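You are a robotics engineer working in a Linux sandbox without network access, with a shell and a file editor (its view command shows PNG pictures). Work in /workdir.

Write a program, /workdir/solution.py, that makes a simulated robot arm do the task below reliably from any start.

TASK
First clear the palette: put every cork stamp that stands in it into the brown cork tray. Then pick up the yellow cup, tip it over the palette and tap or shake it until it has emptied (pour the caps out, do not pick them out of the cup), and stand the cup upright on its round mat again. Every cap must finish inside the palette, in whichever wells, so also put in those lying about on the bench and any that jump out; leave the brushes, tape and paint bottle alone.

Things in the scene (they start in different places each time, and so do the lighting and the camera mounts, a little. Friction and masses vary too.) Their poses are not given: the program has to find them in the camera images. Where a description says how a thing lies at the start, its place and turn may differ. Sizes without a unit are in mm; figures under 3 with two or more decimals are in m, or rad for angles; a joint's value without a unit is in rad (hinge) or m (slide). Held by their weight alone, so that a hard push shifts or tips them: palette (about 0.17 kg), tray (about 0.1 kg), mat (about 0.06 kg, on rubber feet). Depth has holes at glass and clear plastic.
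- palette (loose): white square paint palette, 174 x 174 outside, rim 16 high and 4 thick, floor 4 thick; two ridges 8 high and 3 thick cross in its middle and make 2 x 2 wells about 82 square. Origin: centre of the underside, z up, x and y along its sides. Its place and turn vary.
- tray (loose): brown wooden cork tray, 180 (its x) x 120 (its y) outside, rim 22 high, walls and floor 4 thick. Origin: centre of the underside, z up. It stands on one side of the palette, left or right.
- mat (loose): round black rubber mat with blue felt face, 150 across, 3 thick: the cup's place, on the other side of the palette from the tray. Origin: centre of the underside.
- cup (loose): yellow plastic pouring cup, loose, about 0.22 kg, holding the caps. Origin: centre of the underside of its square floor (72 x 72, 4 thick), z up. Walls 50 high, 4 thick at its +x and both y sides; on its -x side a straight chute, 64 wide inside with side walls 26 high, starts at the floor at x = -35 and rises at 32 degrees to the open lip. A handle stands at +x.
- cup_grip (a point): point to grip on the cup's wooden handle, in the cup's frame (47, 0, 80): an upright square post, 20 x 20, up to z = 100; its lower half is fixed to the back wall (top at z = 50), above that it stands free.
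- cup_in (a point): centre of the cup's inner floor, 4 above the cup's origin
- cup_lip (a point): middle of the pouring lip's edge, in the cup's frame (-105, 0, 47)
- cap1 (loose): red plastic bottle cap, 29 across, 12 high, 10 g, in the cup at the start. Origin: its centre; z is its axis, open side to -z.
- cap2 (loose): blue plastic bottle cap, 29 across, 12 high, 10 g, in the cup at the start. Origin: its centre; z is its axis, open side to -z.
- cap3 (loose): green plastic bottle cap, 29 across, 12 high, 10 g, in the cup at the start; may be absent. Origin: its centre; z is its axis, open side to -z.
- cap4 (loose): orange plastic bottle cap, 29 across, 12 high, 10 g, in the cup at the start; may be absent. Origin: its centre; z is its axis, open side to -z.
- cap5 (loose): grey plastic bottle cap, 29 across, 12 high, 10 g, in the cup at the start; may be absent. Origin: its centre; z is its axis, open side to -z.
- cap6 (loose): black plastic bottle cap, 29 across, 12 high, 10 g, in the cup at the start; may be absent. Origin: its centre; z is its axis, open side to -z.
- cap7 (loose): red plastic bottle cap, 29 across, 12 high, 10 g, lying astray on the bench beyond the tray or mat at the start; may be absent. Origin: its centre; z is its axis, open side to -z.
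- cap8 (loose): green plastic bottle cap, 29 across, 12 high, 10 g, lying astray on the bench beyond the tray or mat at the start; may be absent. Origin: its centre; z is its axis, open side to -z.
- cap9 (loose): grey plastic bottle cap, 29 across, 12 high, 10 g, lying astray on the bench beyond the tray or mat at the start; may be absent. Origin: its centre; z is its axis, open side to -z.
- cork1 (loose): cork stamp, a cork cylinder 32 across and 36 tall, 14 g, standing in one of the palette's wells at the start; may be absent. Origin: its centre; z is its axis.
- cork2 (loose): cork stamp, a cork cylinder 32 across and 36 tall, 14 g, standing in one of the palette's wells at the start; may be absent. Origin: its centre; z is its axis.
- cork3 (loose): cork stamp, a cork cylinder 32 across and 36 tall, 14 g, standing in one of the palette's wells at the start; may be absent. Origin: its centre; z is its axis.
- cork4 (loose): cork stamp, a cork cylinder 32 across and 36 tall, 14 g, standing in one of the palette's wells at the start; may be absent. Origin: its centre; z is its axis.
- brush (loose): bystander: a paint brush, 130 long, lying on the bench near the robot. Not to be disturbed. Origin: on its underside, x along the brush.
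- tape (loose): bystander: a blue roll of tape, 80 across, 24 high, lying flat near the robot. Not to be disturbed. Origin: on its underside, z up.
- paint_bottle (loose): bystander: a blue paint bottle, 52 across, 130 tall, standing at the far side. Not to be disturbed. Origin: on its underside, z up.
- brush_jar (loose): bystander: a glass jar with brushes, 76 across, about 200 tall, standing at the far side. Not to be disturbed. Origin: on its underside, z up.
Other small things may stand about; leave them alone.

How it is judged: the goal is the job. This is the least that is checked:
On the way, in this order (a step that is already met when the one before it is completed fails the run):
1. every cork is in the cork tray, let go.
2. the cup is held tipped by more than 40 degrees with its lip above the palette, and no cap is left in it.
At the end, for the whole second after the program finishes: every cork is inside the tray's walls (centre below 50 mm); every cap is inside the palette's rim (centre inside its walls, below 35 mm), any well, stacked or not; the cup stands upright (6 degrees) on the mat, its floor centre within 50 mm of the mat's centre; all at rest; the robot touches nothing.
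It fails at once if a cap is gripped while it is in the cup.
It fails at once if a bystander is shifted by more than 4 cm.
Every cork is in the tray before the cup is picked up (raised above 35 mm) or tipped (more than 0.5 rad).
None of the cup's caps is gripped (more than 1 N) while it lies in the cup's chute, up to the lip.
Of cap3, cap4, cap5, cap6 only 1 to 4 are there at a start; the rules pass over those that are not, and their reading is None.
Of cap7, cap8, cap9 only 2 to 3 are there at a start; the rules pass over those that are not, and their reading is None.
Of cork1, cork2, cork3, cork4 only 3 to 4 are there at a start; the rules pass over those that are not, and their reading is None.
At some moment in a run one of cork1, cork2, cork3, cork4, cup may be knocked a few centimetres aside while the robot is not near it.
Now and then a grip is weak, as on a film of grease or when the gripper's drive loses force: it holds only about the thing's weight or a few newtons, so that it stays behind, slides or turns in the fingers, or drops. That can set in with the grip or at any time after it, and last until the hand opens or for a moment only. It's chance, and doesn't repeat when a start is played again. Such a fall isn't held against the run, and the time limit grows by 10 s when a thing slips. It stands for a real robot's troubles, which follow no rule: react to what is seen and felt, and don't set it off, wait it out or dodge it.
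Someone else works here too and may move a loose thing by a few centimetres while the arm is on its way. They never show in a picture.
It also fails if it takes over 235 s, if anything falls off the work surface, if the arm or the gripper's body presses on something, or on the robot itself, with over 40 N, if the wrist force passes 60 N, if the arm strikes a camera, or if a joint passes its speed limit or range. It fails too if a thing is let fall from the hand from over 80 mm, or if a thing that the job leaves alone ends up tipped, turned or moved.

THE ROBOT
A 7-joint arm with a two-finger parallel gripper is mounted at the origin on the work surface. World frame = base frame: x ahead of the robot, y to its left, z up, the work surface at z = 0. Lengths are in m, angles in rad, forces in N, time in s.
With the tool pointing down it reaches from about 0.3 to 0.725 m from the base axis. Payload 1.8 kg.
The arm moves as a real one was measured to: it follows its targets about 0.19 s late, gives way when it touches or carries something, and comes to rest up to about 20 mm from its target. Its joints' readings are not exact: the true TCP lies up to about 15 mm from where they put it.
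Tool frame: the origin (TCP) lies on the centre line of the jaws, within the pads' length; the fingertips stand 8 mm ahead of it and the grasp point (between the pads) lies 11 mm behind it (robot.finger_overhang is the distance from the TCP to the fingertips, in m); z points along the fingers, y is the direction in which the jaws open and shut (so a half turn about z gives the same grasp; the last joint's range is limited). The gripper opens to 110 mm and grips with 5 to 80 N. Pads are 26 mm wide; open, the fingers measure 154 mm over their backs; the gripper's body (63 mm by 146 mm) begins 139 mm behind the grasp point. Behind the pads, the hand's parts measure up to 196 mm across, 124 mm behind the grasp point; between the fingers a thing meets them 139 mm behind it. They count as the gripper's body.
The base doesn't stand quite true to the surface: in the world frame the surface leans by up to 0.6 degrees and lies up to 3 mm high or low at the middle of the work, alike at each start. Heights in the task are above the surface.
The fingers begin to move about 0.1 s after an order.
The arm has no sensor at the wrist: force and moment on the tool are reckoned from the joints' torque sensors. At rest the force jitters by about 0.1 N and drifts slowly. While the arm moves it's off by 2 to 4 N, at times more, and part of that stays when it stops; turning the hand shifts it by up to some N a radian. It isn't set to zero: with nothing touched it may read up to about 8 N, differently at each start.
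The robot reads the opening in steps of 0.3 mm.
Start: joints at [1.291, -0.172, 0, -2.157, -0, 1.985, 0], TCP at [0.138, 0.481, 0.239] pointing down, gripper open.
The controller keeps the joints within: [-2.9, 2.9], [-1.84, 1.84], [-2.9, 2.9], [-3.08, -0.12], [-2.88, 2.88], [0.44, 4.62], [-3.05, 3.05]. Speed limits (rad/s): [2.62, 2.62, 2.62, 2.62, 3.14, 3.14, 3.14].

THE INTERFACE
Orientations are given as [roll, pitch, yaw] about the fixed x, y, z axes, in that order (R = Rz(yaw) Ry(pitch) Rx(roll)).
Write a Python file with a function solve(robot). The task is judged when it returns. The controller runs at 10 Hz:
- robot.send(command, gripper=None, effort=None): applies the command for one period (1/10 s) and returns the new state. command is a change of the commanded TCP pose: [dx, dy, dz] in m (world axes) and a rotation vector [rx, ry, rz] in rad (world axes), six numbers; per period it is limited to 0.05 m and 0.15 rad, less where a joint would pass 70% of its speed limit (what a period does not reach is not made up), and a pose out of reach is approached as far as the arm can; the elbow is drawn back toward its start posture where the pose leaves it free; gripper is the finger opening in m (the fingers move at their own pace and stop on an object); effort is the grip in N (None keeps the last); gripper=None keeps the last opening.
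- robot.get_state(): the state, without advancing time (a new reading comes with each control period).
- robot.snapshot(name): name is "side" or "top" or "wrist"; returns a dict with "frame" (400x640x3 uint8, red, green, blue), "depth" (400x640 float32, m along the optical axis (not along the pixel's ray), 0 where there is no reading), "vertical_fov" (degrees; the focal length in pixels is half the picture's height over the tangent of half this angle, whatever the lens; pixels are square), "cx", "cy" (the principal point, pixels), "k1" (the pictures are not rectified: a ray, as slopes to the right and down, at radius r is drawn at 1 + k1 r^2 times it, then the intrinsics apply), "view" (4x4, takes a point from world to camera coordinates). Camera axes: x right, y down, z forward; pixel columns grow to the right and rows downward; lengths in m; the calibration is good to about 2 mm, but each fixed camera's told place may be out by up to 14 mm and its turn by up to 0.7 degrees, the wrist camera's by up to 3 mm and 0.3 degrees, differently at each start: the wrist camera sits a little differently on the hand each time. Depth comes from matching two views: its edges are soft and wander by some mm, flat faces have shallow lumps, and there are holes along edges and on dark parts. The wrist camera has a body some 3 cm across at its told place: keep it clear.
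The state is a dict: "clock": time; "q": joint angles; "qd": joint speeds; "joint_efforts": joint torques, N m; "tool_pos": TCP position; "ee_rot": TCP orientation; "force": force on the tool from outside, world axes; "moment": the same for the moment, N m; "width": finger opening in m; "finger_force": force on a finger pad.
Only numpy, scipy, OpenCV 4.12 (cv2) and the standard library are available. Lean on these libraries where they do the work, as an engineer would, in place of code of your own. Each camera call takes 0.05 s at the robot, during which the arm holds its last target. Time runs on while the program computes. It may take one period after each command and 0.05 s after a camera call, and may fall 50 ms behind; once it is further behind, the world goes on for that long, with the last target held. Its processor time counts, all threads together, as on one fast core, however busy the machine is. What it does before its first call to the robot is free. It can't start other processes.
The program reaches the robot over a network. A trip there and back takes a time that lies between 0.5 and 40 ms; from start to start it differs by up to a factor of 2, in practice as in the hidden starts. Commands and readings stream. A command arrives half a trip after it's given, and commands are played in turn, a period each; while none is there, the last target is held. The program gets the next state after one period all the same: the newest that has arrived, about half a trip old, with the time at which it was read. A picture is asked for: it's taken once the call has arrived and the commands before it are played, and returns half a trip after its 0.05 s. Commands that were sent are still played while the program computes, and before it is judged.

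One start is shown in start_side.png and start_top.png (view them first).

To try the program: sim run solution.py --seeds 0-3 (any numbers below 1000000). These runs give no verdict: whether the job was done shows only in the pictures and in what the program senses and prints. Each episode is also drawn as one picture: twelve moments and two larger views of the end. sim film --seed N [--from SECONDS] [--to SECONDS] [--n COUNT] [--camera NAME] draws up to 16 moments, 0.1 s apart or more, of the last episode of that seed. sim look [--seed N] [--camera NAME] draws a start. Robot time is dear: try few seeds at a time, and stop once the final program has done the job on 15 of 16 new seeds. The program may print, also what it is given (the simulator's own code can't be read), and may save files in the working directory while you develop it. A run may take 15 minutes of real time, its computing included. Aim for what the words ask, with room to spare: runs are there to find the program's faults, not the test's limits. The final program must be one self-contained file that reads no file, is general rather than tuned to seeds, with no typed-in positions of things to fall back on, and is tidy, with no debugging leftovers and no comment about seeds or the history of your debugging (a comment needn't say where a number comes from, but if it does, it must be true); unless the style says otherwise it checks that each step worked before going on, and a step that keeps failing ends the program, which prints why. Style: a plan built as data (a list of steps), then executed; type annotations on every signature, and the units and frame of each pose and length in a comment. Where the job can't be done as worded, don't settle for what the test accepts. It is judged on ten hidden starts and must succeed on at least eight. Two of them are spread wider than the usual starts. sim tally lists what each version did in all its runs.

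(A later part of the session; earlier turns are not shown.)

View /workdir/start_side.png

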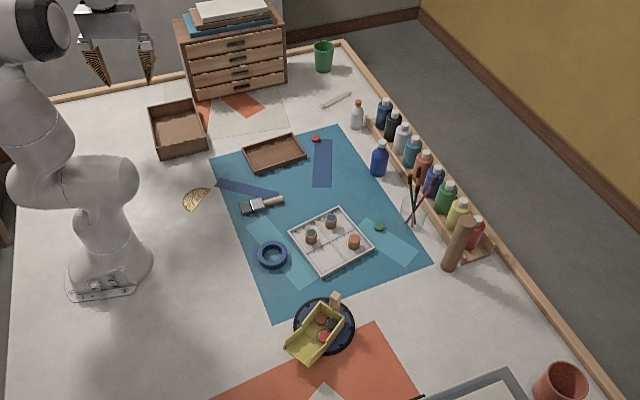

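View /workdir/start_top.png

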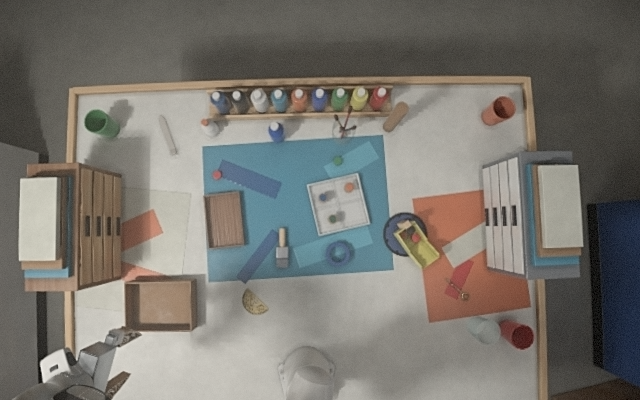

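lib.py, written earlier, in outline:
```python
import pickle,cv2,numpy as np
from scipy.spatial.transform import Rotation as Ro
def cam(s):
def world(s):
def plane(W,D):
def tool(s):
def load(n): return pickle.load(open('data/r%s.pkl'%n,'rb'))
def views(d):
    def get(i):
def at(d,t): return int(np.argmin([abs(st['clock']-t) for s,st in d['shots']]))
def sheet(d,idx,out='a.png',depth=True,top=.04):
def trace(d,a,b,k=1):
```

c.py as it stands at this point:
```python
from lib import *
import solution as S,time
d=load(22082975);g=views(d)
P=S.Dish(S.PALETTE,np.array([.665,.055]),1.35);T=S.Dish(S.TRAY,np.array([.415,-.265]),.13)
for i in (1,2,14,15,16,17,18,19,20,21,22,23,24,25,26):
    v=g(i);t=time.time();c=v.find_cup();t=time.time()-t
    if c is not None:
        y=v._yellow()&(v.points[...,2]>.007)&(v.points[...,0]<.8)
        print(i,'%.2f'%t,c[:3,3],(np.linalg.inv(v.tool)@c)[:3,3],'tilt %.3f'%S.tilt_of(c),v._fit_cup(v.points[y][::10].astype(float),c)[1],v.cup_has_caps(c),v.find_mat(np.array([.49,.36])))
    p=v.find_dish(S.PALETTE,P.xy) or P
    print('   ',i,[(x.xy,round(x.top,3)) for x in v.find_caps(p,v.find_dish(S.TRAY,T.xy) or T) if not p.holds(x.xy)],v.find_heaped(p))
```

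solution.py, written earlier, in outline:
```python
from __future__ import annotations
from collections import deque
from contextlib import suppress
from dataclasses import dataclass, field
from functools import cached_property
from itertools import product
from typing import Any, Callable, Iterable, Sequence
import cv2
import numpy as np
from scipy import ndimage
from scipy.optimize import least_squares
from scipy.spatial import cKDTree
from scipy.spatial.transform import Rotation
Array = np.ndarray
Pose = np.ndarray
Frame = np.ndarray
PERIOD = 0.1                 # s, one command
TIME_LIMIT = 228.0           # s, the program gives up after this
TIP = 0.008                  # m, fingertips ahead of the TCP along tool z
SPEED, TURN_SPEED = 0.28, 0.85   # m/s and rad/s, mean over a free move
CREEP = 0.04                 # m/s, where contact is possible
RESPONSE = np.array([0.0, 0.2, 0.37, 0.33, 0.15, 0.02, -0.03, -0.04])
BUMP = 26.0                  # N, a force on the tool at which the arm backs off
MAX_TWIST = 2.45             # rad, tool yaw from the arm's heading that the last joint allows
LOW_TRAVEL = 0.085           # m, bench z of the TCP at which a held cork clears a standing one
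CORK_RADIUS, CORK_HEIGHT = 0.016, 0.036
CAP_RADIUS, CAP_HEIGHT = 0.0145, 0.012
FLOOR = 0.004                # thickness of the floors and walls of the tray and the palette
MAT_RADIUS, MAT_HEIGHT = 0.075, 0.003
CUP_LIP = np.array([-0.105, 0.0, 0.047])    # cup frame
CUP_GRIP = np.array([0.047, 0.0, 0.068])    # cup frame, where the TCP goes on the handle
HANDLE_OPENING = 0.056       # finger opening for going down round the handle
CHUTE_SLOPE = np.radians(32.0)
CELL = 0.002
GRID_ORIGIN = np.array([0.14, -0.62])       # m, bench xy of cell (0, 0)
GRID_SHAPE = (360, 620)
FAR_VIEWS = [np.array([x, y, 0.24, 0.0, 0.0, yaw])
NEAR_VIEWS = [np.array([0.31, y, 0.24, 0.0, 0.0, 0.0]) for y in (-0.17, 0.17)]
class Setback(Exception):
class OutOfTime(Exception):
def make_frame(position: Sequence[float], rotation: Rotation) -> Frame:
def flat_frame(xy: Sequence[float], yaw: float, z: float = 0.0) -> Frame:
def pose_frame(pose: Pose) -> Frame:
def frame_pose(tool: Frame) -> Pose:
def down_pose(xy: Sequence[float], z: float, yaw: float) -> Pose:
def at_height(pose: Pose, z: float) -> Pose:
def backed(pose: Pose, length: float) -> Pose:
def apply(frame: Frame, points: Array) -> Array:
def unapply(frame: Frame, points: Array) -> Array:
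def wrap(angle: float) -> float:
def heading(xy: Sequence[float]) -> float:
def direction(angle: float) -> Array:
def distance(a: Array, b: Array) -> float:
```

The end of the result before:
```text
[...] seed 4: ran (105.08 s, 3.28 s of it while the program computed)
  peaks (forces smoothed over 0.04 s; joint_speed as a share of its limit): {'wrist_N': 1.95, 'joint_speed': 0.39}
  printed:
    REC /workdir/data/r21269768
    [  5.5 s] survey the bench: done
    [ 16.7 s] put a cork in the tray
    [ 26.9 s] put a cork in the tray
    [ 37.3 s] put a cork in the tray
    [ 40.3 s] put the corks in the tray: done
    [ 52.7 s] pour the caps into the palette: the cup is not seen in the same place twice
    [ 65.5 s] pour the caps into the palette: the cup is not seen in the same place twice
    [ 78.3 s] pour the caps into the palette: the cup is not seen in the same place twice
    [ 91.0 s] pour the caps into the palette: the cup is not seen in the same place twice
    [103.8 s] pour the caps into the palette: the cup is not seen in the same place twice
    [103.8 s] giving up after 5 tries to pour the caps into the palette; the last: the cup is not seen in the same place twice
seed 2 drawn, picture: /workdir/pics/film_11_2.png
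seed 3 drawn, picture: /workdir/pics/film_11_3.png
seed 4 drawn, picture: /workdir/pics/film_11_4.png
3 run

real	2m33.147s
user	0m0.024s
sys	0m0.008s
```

```bash
cd /workdir; cat > c.py <<'E'
from lib import *
import solution as S,time,sys
for n,a,b in (('21269561',60,110),('21269510',38,85),('21269768',0,53)):
  d=load(n);g=views(d);print(n)
  for i,(s,st) in enumerate(d['shots']):
    if not a<st['clock']<b: continue
    v=g(i);c=v.find_cup();P=v.cup_points
    print(i,'%.1f'%st['clock'],S.frame_pose(v.tool).round(2),len(P),None if c is None else (c[:3,3],'yaw %.2f tilt %.3f share %.2f'%(S.yaw_of(c),S.tilt_of(c),v._fit_cup(P[::10],c)[1]),v.cup_has_caps(c)))
d=load('21269768');sheet(d,[at(d,43),at(d,45),at(d,47)])
E
python3 c.py
```

View /workdir/a.png

View /workdir/pics/film_11_2.png

View /workdir/pics/film_11_3.png

```text
21269561
16 61.7 [ 0.52  0.05  0.2   1.35 -0.03 -0.43] 1405 (array([0.5439, 0.1019, 0.137 ]), 'yaw 1.26 tilt 1.328 share 0.99', np.False_)
17 66.0 [ 0.56  0.41  0.11 -0.01 -0.01 -0.71] 5902 (array([0.5252, 0.3763, 0.0426]), 'yaw 0.85 tilt 0.014 share 0.96', np.False_)
18 69.9 [ 0.55  0.42  0.17  0.01 -0.02 -0.7 ] 2739 (array([0.5162, 0.3827, 0.0032]), 'yaw 0.85 tilt 0.015 share 0.95', np.False_)
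19 73.0 [ 0.7  -0.09  0.11 -0.03  0.02 -2.62] 0 None
20 79.4 [ 0.44  0.03  0.1  -0.02 -0.01 -0.61] 1474 (array([0.5118, 0.3857, 0.0046]), 'yaw 0.81 tilt 0.023 share 0.98', np.False_)
21 84.9 [ 0.54 -0.31  0.11  0.   -0.   -0.21] 0 None
22 90.2 [ 0.41  0.01  0.1  -0.04  0.01 -0.23] 482 None
23 95.5 [ 0.47  0.25  0.24 -0.01  0.    0.2 ] 1843 (array([0.4735, 0.4288, 0.0029]), 'yaw 0.79 tilt 0.022 share 0.92', np.False_)
24 97.5 [ 0.56  0.01  0.24  0.01 -0.   -0.  ] 1739 (array([0.4647, 0.4255, 0.0008]), 'yaw 0.79 tilt 0.013 share 0.91', np.False_)
25 99.3 [ 0.47 -0.25  0.24  0.02 -0.01 -0.2 ] 0 None
26 101.0 [ 0.31 -0.17  0.24 -0.   -0.    0.  ] 0 None
27 103.3 [ 0.31  0.17  0.24 -0.    0.03 -0.01] 1696 (array([0.4705, 0.4302, 0.0028]), 'yaw 0.80 tilt 0.018 share 0.91', np.False_)
28 105.6 [ 0.55  0.42  0.17 -0.01 -0.02 -0.72] 922 (array([0.4083, 0.3421, 0.0916]), 'yaw -2.98 tilt 1.902 share 0.85', np.False_)
21269510
10 38.8 [ 0.33 -0.27  0.1   0.01 -0.01 -0.15] 0 None
11 40.5 [ 0.49 -0.1   0.1   0.    0.01 -0.14] 2010 (array([0.396 , 0.2924, 0.0801]), 'yaw 1.36 tilt 2.102 share 0.91', np.False_)
12 42.9 [ 0.46  0.24  0.17  0.   -0.    1.34] 0 None
13 44.5 [0.47 0.26 0.24 0.   0.   0.22] 135 None
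14 46.2 [ 0.3   0.16  0.24 -0.02  0.01 -0.  ] 1385 (array([0.4131, 0.3133, 0.0024]), 'yaw -0.19 tilt 0.040 share 0.88', np.True_)
15 48.6 [0.46 0.31 0.17 0.   0.03 1.35] 0 None
16 50.3 [ 0.47  0.26  0.24 -0.01 -0.01  0.23] 119 None
17 51.9 [ 0.3   0.16  0.24 -0.01  0.    0.  ] 1378 (array([0.4134, 0.3146, 0.0027]), 'yaw -0.20 tilt 0.013 share 0.93', np.True_)
18 57.3 [ 0.46  0.31  0.11 -0.01  0.01  1.37] 0 None
19 60.6 [ 0.59 -0.24  0.11  0.02 -0.03  0.28] 634 None
20 62.7 [ 0.57 -0.2   0.14 -0.6  -0.02  0.27] 758 (array([ 0.5912, -0.2112,  0.0652]), 'yaw -1.85 tilt 1.352 share 0.95', np.True_)
21 69.2 [ 0.56 -0.14  0.2  -1.35 -0.    0.22] 2479 (array([ 0.573 , -0.194 ,  0.1375]), 'yaw -1.32 tilt 1.342 share 0.90', np.False_)
22 74.6 [ 0.46  0.3   0.12  0.03 -0.01  1.76] 0 None
23 78.7 [ 0.46  0.31  0.16 -0.02  0.    1.75] 0 None
24 80.8 [ 0.47  0.26  0.24 -0.   -0.    0.23] 108 None
25 82.3 [ 0.3   0.17  0.24 -0.01  0.01  0.  ] 1006 None
21269768
0 0.1 [0.14 0.48 0.23 0.02 0.02 1.29] 2380 (array([0.426 , 0.342 , 0.0266]), 'yaw -2.20 tilt 0.549 share 0.89', np.True_)
1 2.1 [0.47 0.26 0.23 0.   0.   0.21] 2239 (array([0.4633, 0.3871, 0.0033]), 'yaw 0.91 tilt 0.016 share 0.90', np.True_)
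2 3.9 [ 0.56  0.    0.24 -0.   -0.01 -0.  ] 1517 (array([0.4554, 0.3831, 0.0502]), 'yaw 0.96 tilt 3.083 share 0.84', np.True_)
3 5.5 [ 0.47 -0.25  0.24  0.02  0.   -0.2 ] 230 None
4 8.0 [ 0.52 -0.02  0.11 -0.02  0.01 -0.14] 2057 (array([0.4518, 0.3851, 0.0009]), 'yaw 0.93 tilt 0.006 share 0.93', np.True_)
5 13.2 [ 0.39 -0.21  0.1   0.02 -0.01 -0.13] 0 None
6 18.4 [ 0.62 -0.02  0.11  0.01  0.01  0.11] 1708 (array([0.4541, 0.3835, 0.0075]), 'yaw 0.95 tilt 0.025 share 0.91', np.True_)
7 23.6 [ 0.38 -0.22  0.1   0.02 -0.02  0.14] 0 None
8 28.6 [ 0.54  0.07  0.11  0.01  0.02 -0.13] 2228 (array([0.4552, 0.3857, 0.0024]), 'yaw 0.96 tilt 0.029 share 0.96', np.True_)
9 33.8 [ 0.39 -0.22  0.1   0.03 -0.02 -0.13] 0 None
10 38.4 [ 0.39 -0.21  0.1   0.01 -0.   -0.15] 0 None
11 40.3 [ 0.53  0.03  0.1   0.01  0.02 -0.14] 2918 (array([0.4531, 0.3848, 0.0062]), 'yaw 0.95 tilt 0.030 share 0.93', np.True_)
12 43.8 [0.49 0.42 0.17 0.02 0.01 2.45] 3585 (array([0.4702, 0.3886, 0.0035]), 'yaw 0.94 tilt 0.004 share 0.95', np.True_)
13 47.8 [ 0.5   0.43  0.17 -0.   -0.01 -0.6 ] 2039 (array([0.4655, 0.3867, 0.0042]), 'yaw 0.92 tilt 0.025 share 0.92', np.True_)
14 51.7 [0.49 0.43 0.17 0.   0.01 2.46] 3615 (array([0.4697, 0.3891, 0.0035]), 'yaw 0.94 tilt 0.010 share 0.93', np.True_)
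```

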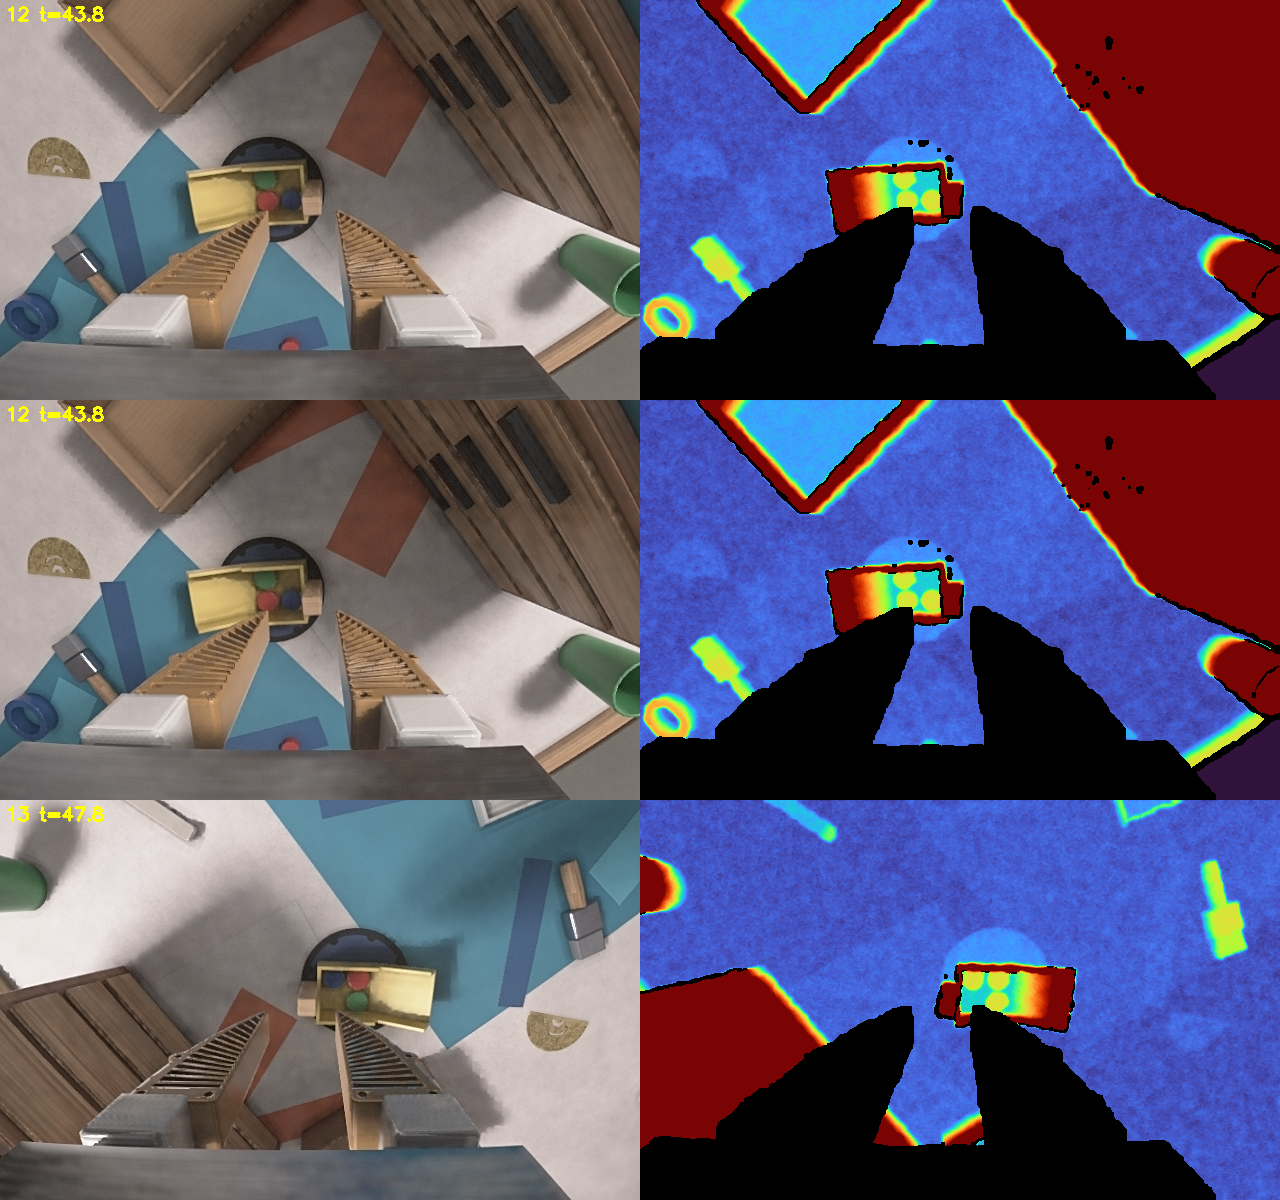

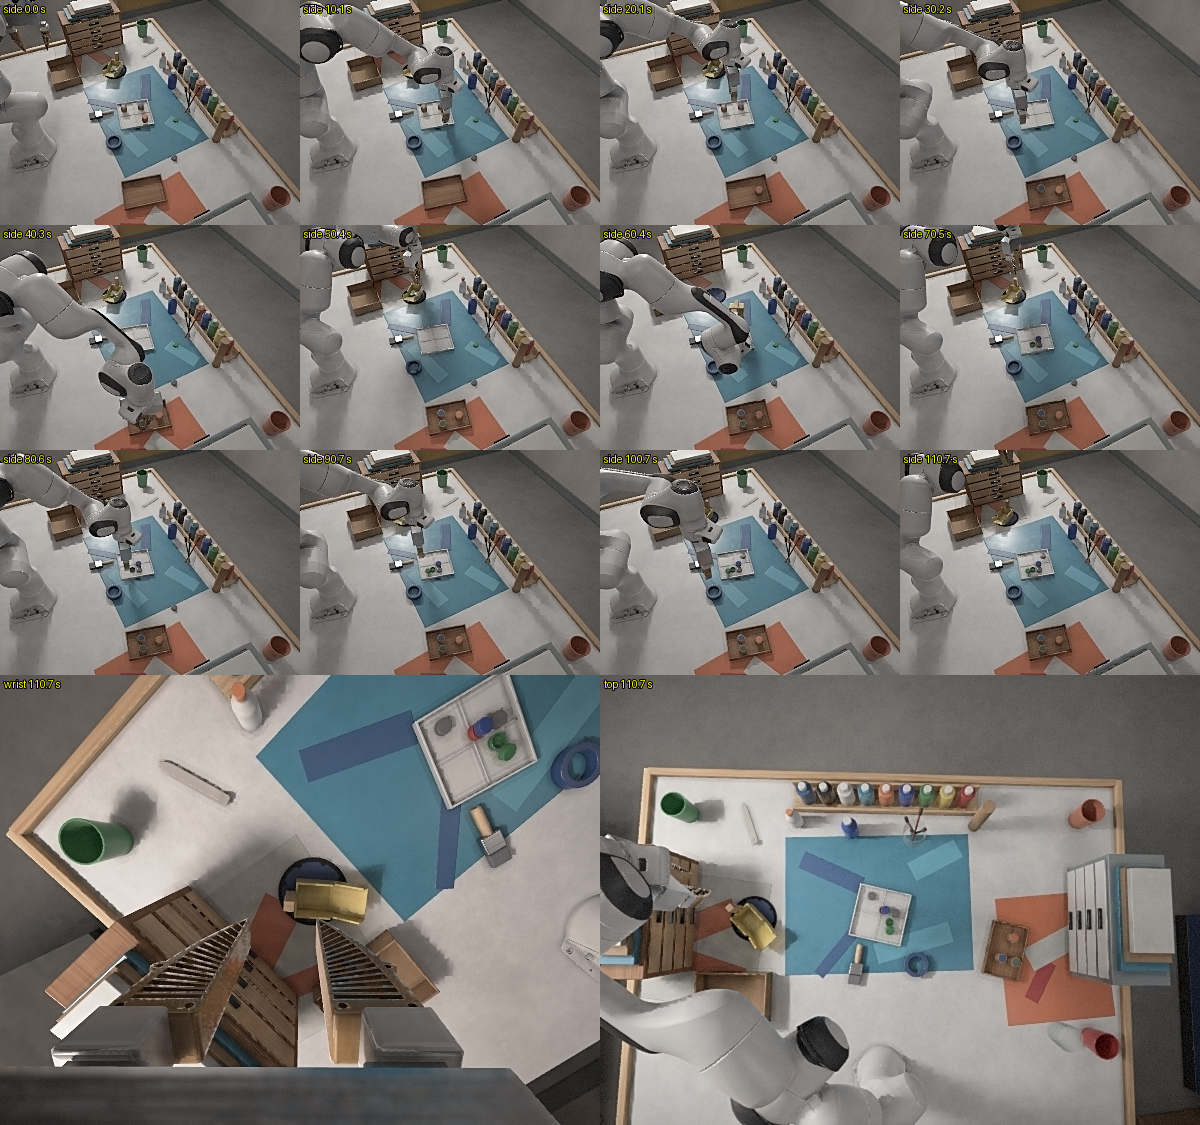

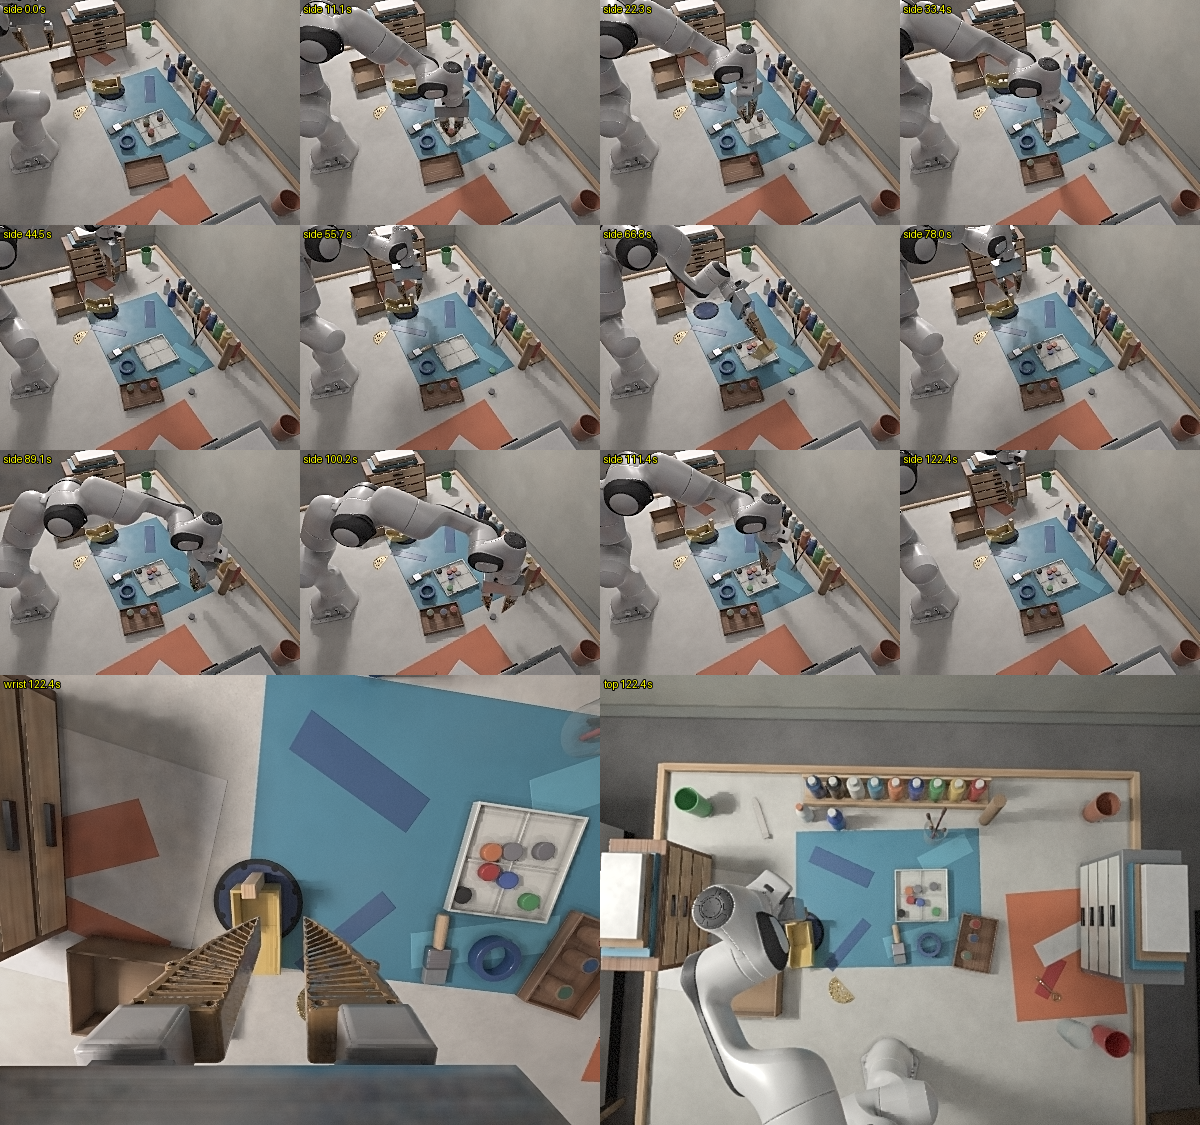

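```bash
cd /workdir; cat > c.py <<'E'
from lib import *
import solution as S,time,sys
for n,idx,c in (('21269561',(1,12,13,16,18),(.51,.38,.85)),('21269510',(1,12,15,18,21,25),(.41,.31,-.2)),('21269768',(1,2,12,13),(.465,.386,.93))):
  d=load(n);g=views(d);print(n)
  for i in idx:
    v=g(i);P=v.points;m=v.valid&(P[...,2]>.02)&(P[...,2]<.075)&(np.linalg.norm(P[...,:2]-c[:2]+.03*S.direction(c[2]),axis=-1)<.09)
    o=v.valid&(P[...,2]>.012)&(np.linalg.norm(P[...,:2]-[.22,.42],axis=-1)<.1)
    t=v.valid&(P[...,2]>.012)&(P[...,2]<.03)&(P[...,1]<-.2)&(P[...,1]>-.4)&(P[...,0]<.55)
    f=lambda m:np.percentile(v.hsv[m],[10,50,90],axis=0).T.astype(int).tolist() if m.sum()>100 else None
    print(i,'cup',f(m),'box',f(o),'tray',f(t))
d=load('21269510');trace(d,96,101.5,2);sheet(d,[15,18,at(d,96.5),at(d,103)])
E
python3 c.py
```

View /workdir/a.png

```text
21269561
1 cup [[17, 20, 22], [67, 113, 147], [85, 121, 225]] box [[13, 13, 13], [81, 105, 113], [82, 115, 144]] tray [[11, 12, 12], [96, 109, 117], [90, 105, 118]]
12 cup [[18, 20, 23], [54, 94, 139], [83, 165, 232]] box None tray None
13 cup [[18, 21, 59], [39, 85, 134], [55, 100, 239]] box [[13, 14, 14], [93, 100, 107], [84, 100, 116]] tray None
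16 cup None box None tray None
18 cup [[19, 21, 23], [80, 101, 144], [88, 202, 229]] box [[13, 13, 14], [75, 82, 113], [101, 138, 165]] tray None
21269510
1 cup [[13, 19, 20], [62, 124, 138], [103, 154, 200]] box [[12, 13, 14], [79, 96, 105], [76, 107, 126]] tray [[11, 11, 12], [72, 87, 123], [77, 93, 112]]
12 cup [[11, 19, 20], [25, 121, 137], [60, 142, 186]] box [[12, 13, 14], [79, 95, 107], [66, 97, 123]] tray None
15 cup [[12, 19, 20], [29, 120, 134], [67, 158, 184]] box [[12, 13, 14], [74, 95, 107], [69, 98, 135]] tray None
18 cup [[9, 19, 19], [21, 126, 148], [47, 110, 177]] box [[12, 13, 14], [78, 98, 109], [62, 91, 132]] tray None
21 cup None box None tray [[11, 12, 16], [53, 69, 92], [47, 53, 90]]
25 cup [[18, 19, 21], [83, 126, 157], [74, 107, 190]] box [[12, 13, 14], [72, 91, 104], [70, 85, 122]] tray [[11, 11, 12], [74, 92, 119], [84, 103, 123]]
21269768
1 cup [[19, 21, 23], [74, 99, 139], [80, 112, 227]] box [[12, 12, 13], [70, 96, 102], [75, 100, 109]] tray [[9, 10, 11], [57, 111, 121], [83, 99, 118]]
2 cup [[16, 20, 25], [88, 115, 149], [77, 94, 122]] box None tray [[10, 10, 11], [55, 84, 113], [101, 116, 133]]
12 cup [[19, 21, 22], [87, 114, 130], [88, 193, 221]] box [[12, 13, 13], [79, 86, 101], [72, 130, 148]] tray None
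13 cup [[19, 22, 24], [63, 81, 129], [94, 209, 242]] box None tray None
96.1 [ 0.592 -0.384  0.097  0.     1.029] err [ 1.6 -5.1  8.2] trim [ 7. -2.  0.] F [ 2.  -0.7  0.5] w 0.0551 ff 0.0
96.3 [ 0.596 -0.368  0.075  0.     1.028] err [ -1.3 -12.3  23.3] trim [ 6. -3.  1.] F [ 1.6 -1.3  0.8] w 0.0551 ff 0.0
96.5 [ 0.597 -0.367  0.047  0.     1.028] err [ 1.8 -0.2 30.6] trim [ 5. -4.  0.] F [ 0.8 -1.4 -0.3] w 0.0551 ff 0.0
96.7 [ 0.597 -0.367  0.036  0.     1.028] err [ 2.6  4.8 13.2] trim [ 4. -5.  0.] F [ 1.4 -0.1 -0.1] w 0.0551 ff 0.0
96.9 [ 0.597 -0.367  0.036  0.     1.028] err [ 0.9  4.1 -3.7] trim [ 3. -7.  1.] F [2.  0.2 0.2] w 0.0551 ff 0.0
97.1 [ 0.597 -0.367  0.036  0.     1.028] err [ 2.3  2.1 -3.8] trim [ 3. -9.  2.] F [ 2.  -0.4  0.5] w 0.0551 ff 0.0
97.3 [ 0.597 -0.367  0.036  0.     1.028] err [ 3.1  0.4 -3.4] trim [ 1. -9.  3.] F [ 1.  -0.1  0.1] w 0.0551 ff 0.0
97.5 [ 0.597 -0.367  0.036  0.     1.028] err [ 3.2 -0.8 -2.7] trim [-0. -9.  5.] F [0.8 0.3 0.1] w 0.0551 ff 0.0
97.7 [ 0.597 -0.367  0.032  0.     1.028] err [ 2.8 -1.5  2.8] trim [-2. -8.  6.] F [0.7 0.5 0.7] w 0.0551 ff 0.0
97.9 [ 0.597 -0.367  0.024  0.     1.028] err [ 1.5 -1.2  8.8] trim [-2. -7.  6.] F [ 1.9 -0.4  0.1] w 0.0551 ff 0.0
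98.1 [ 0.597 -0.367  0.017  0.     1.028] err [-1.4  0.2 10.2] trim [-2. -7.  6.] F [ 2.4 -0.3 -0.3] w 0.0551 ff 0.0
98.3 [ 0.597 -0.367  0.009  0.     1.028] err [-3.8  1.4 12.5] trim [-1. -8.  5.] F [ 2.3 -0.2 -0.5] w 0.0551 ff 0.0
98.5 [ 0.597 -0.367  0.005  0.     1.028] err [-4.3  1.7 10.3] trim [ 1. -8.  3.] F [ 1.4 -0.2  0.6] w 0.0551 ff 0.0
98.7 [ 0.597 -0.367  0.005  0.     1.028] err [-4.1  1.9  3.4] trim [ 2. -9.  1.] F [ 1.7 -0.6 -0.7] w 0.0551 ff 0.0
98.9 [ 0.597 -0.367  0.005  0.     1.028] err [-4.   2.   1.8] trim [  4. -10.   0.] F [ 0.5 -0.1  1. ] w 0.0551 ff 0.9
99.1 [ 0.597 -0.367  0.005  0.     1.028] err [-3.1  1.6  2.1] trim [  4. -10.   0.] F [ 1.8 -0.8  0.5] w 0.0244 ff 20.0
99.3 [ 0.597 -0.367  0.011  0.     1.028] err [-3.1  1.6 -3.5] trim [  4. -10.   0.] F [ 1.8 -0.7  0.5] w 0.0281 ff 1.6
99.5 [ 0.597 -0.367  0.043  0.     1.028] err [ -0.5   0.1 -33.3] trim [  6. -11.  -1.] F [ 0.8  0.7 -0.7] w 0.0287 ff 0.2
99.7 [ 0.597 -0.367  0.077  0.     1.028] err [  7.   -4.  -47.4] trim [  5. -10.  -0.] F [ 1.8  0.3 -0.8] w 0.0143 ff 0.0
99.9 [ 0.597 -0.367  0.085  0.     1.028] err [  8.8  -5.1 -19. ] trim [ 2. -9. -0.] F [ 1.9 -0.   1.5] w 0.0006 ff 0.0
100.1 [ 0.597 -0.367  0.085  0.     1.028] err [ 6.5 -3.9 -1.2] trim [ 1. -8. -0.] F [0.1 0.  0.4] w 0.0204 ff 0.0
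100.3 [ 0.597 -0.367  0.085  0.     1.028] err [ 4.7 -2.9 -1.6] trim [ 1. -8. -0.] F [0.6 0.2 0.1] w 0.0554 ff 0.0
100.5 [ 0.597 -0.367  0.085  0.     1.028] err [ 4.6 -2.8 -1.6] trim [ 1. -8. -0.] F [0.6 0.4 0.2] w 0.0560 ff 0.0
100.7 [ 0.597 -0.367  0.103  0.     1.028] err [  4.4  -2.7 -19.8] trim [-1. -7.  1.] F [0.8 0.2 0.2] w 0.0560 ff 0.0
100.9 [ 0.597 -0.367  0.131  0.     1.028] err [  1.8  -1.3 -39.3] trim [-2. -6.  2.] F [ 1.1 -0.9 -1.9] w 0.0560 ff 0.0
101.1 [ 0.597 -0.367  0.156  0.     1.028] err [  1.   -1.1 -33.2] trim [-2. -6.  2.] F [ 1.4  0.2 -0.2] w 0.0560 ff 0.0
101.3 [ 0.597 -0.367  0.165  0.     1.028] err [  0.4  -0.9 -12.8] trim [-3. -6.  3.] F [1.7 0.5 1.8] w 0.0560 ff 0.0
101.5 [ 0.592 -0.375  0.149  0.     1.028] err [ 4.5  7.1 14.8] trim [-3. -5.  3.] F [ 1.8 -0.4  0.7] w 0.0551 ff 0.0
```

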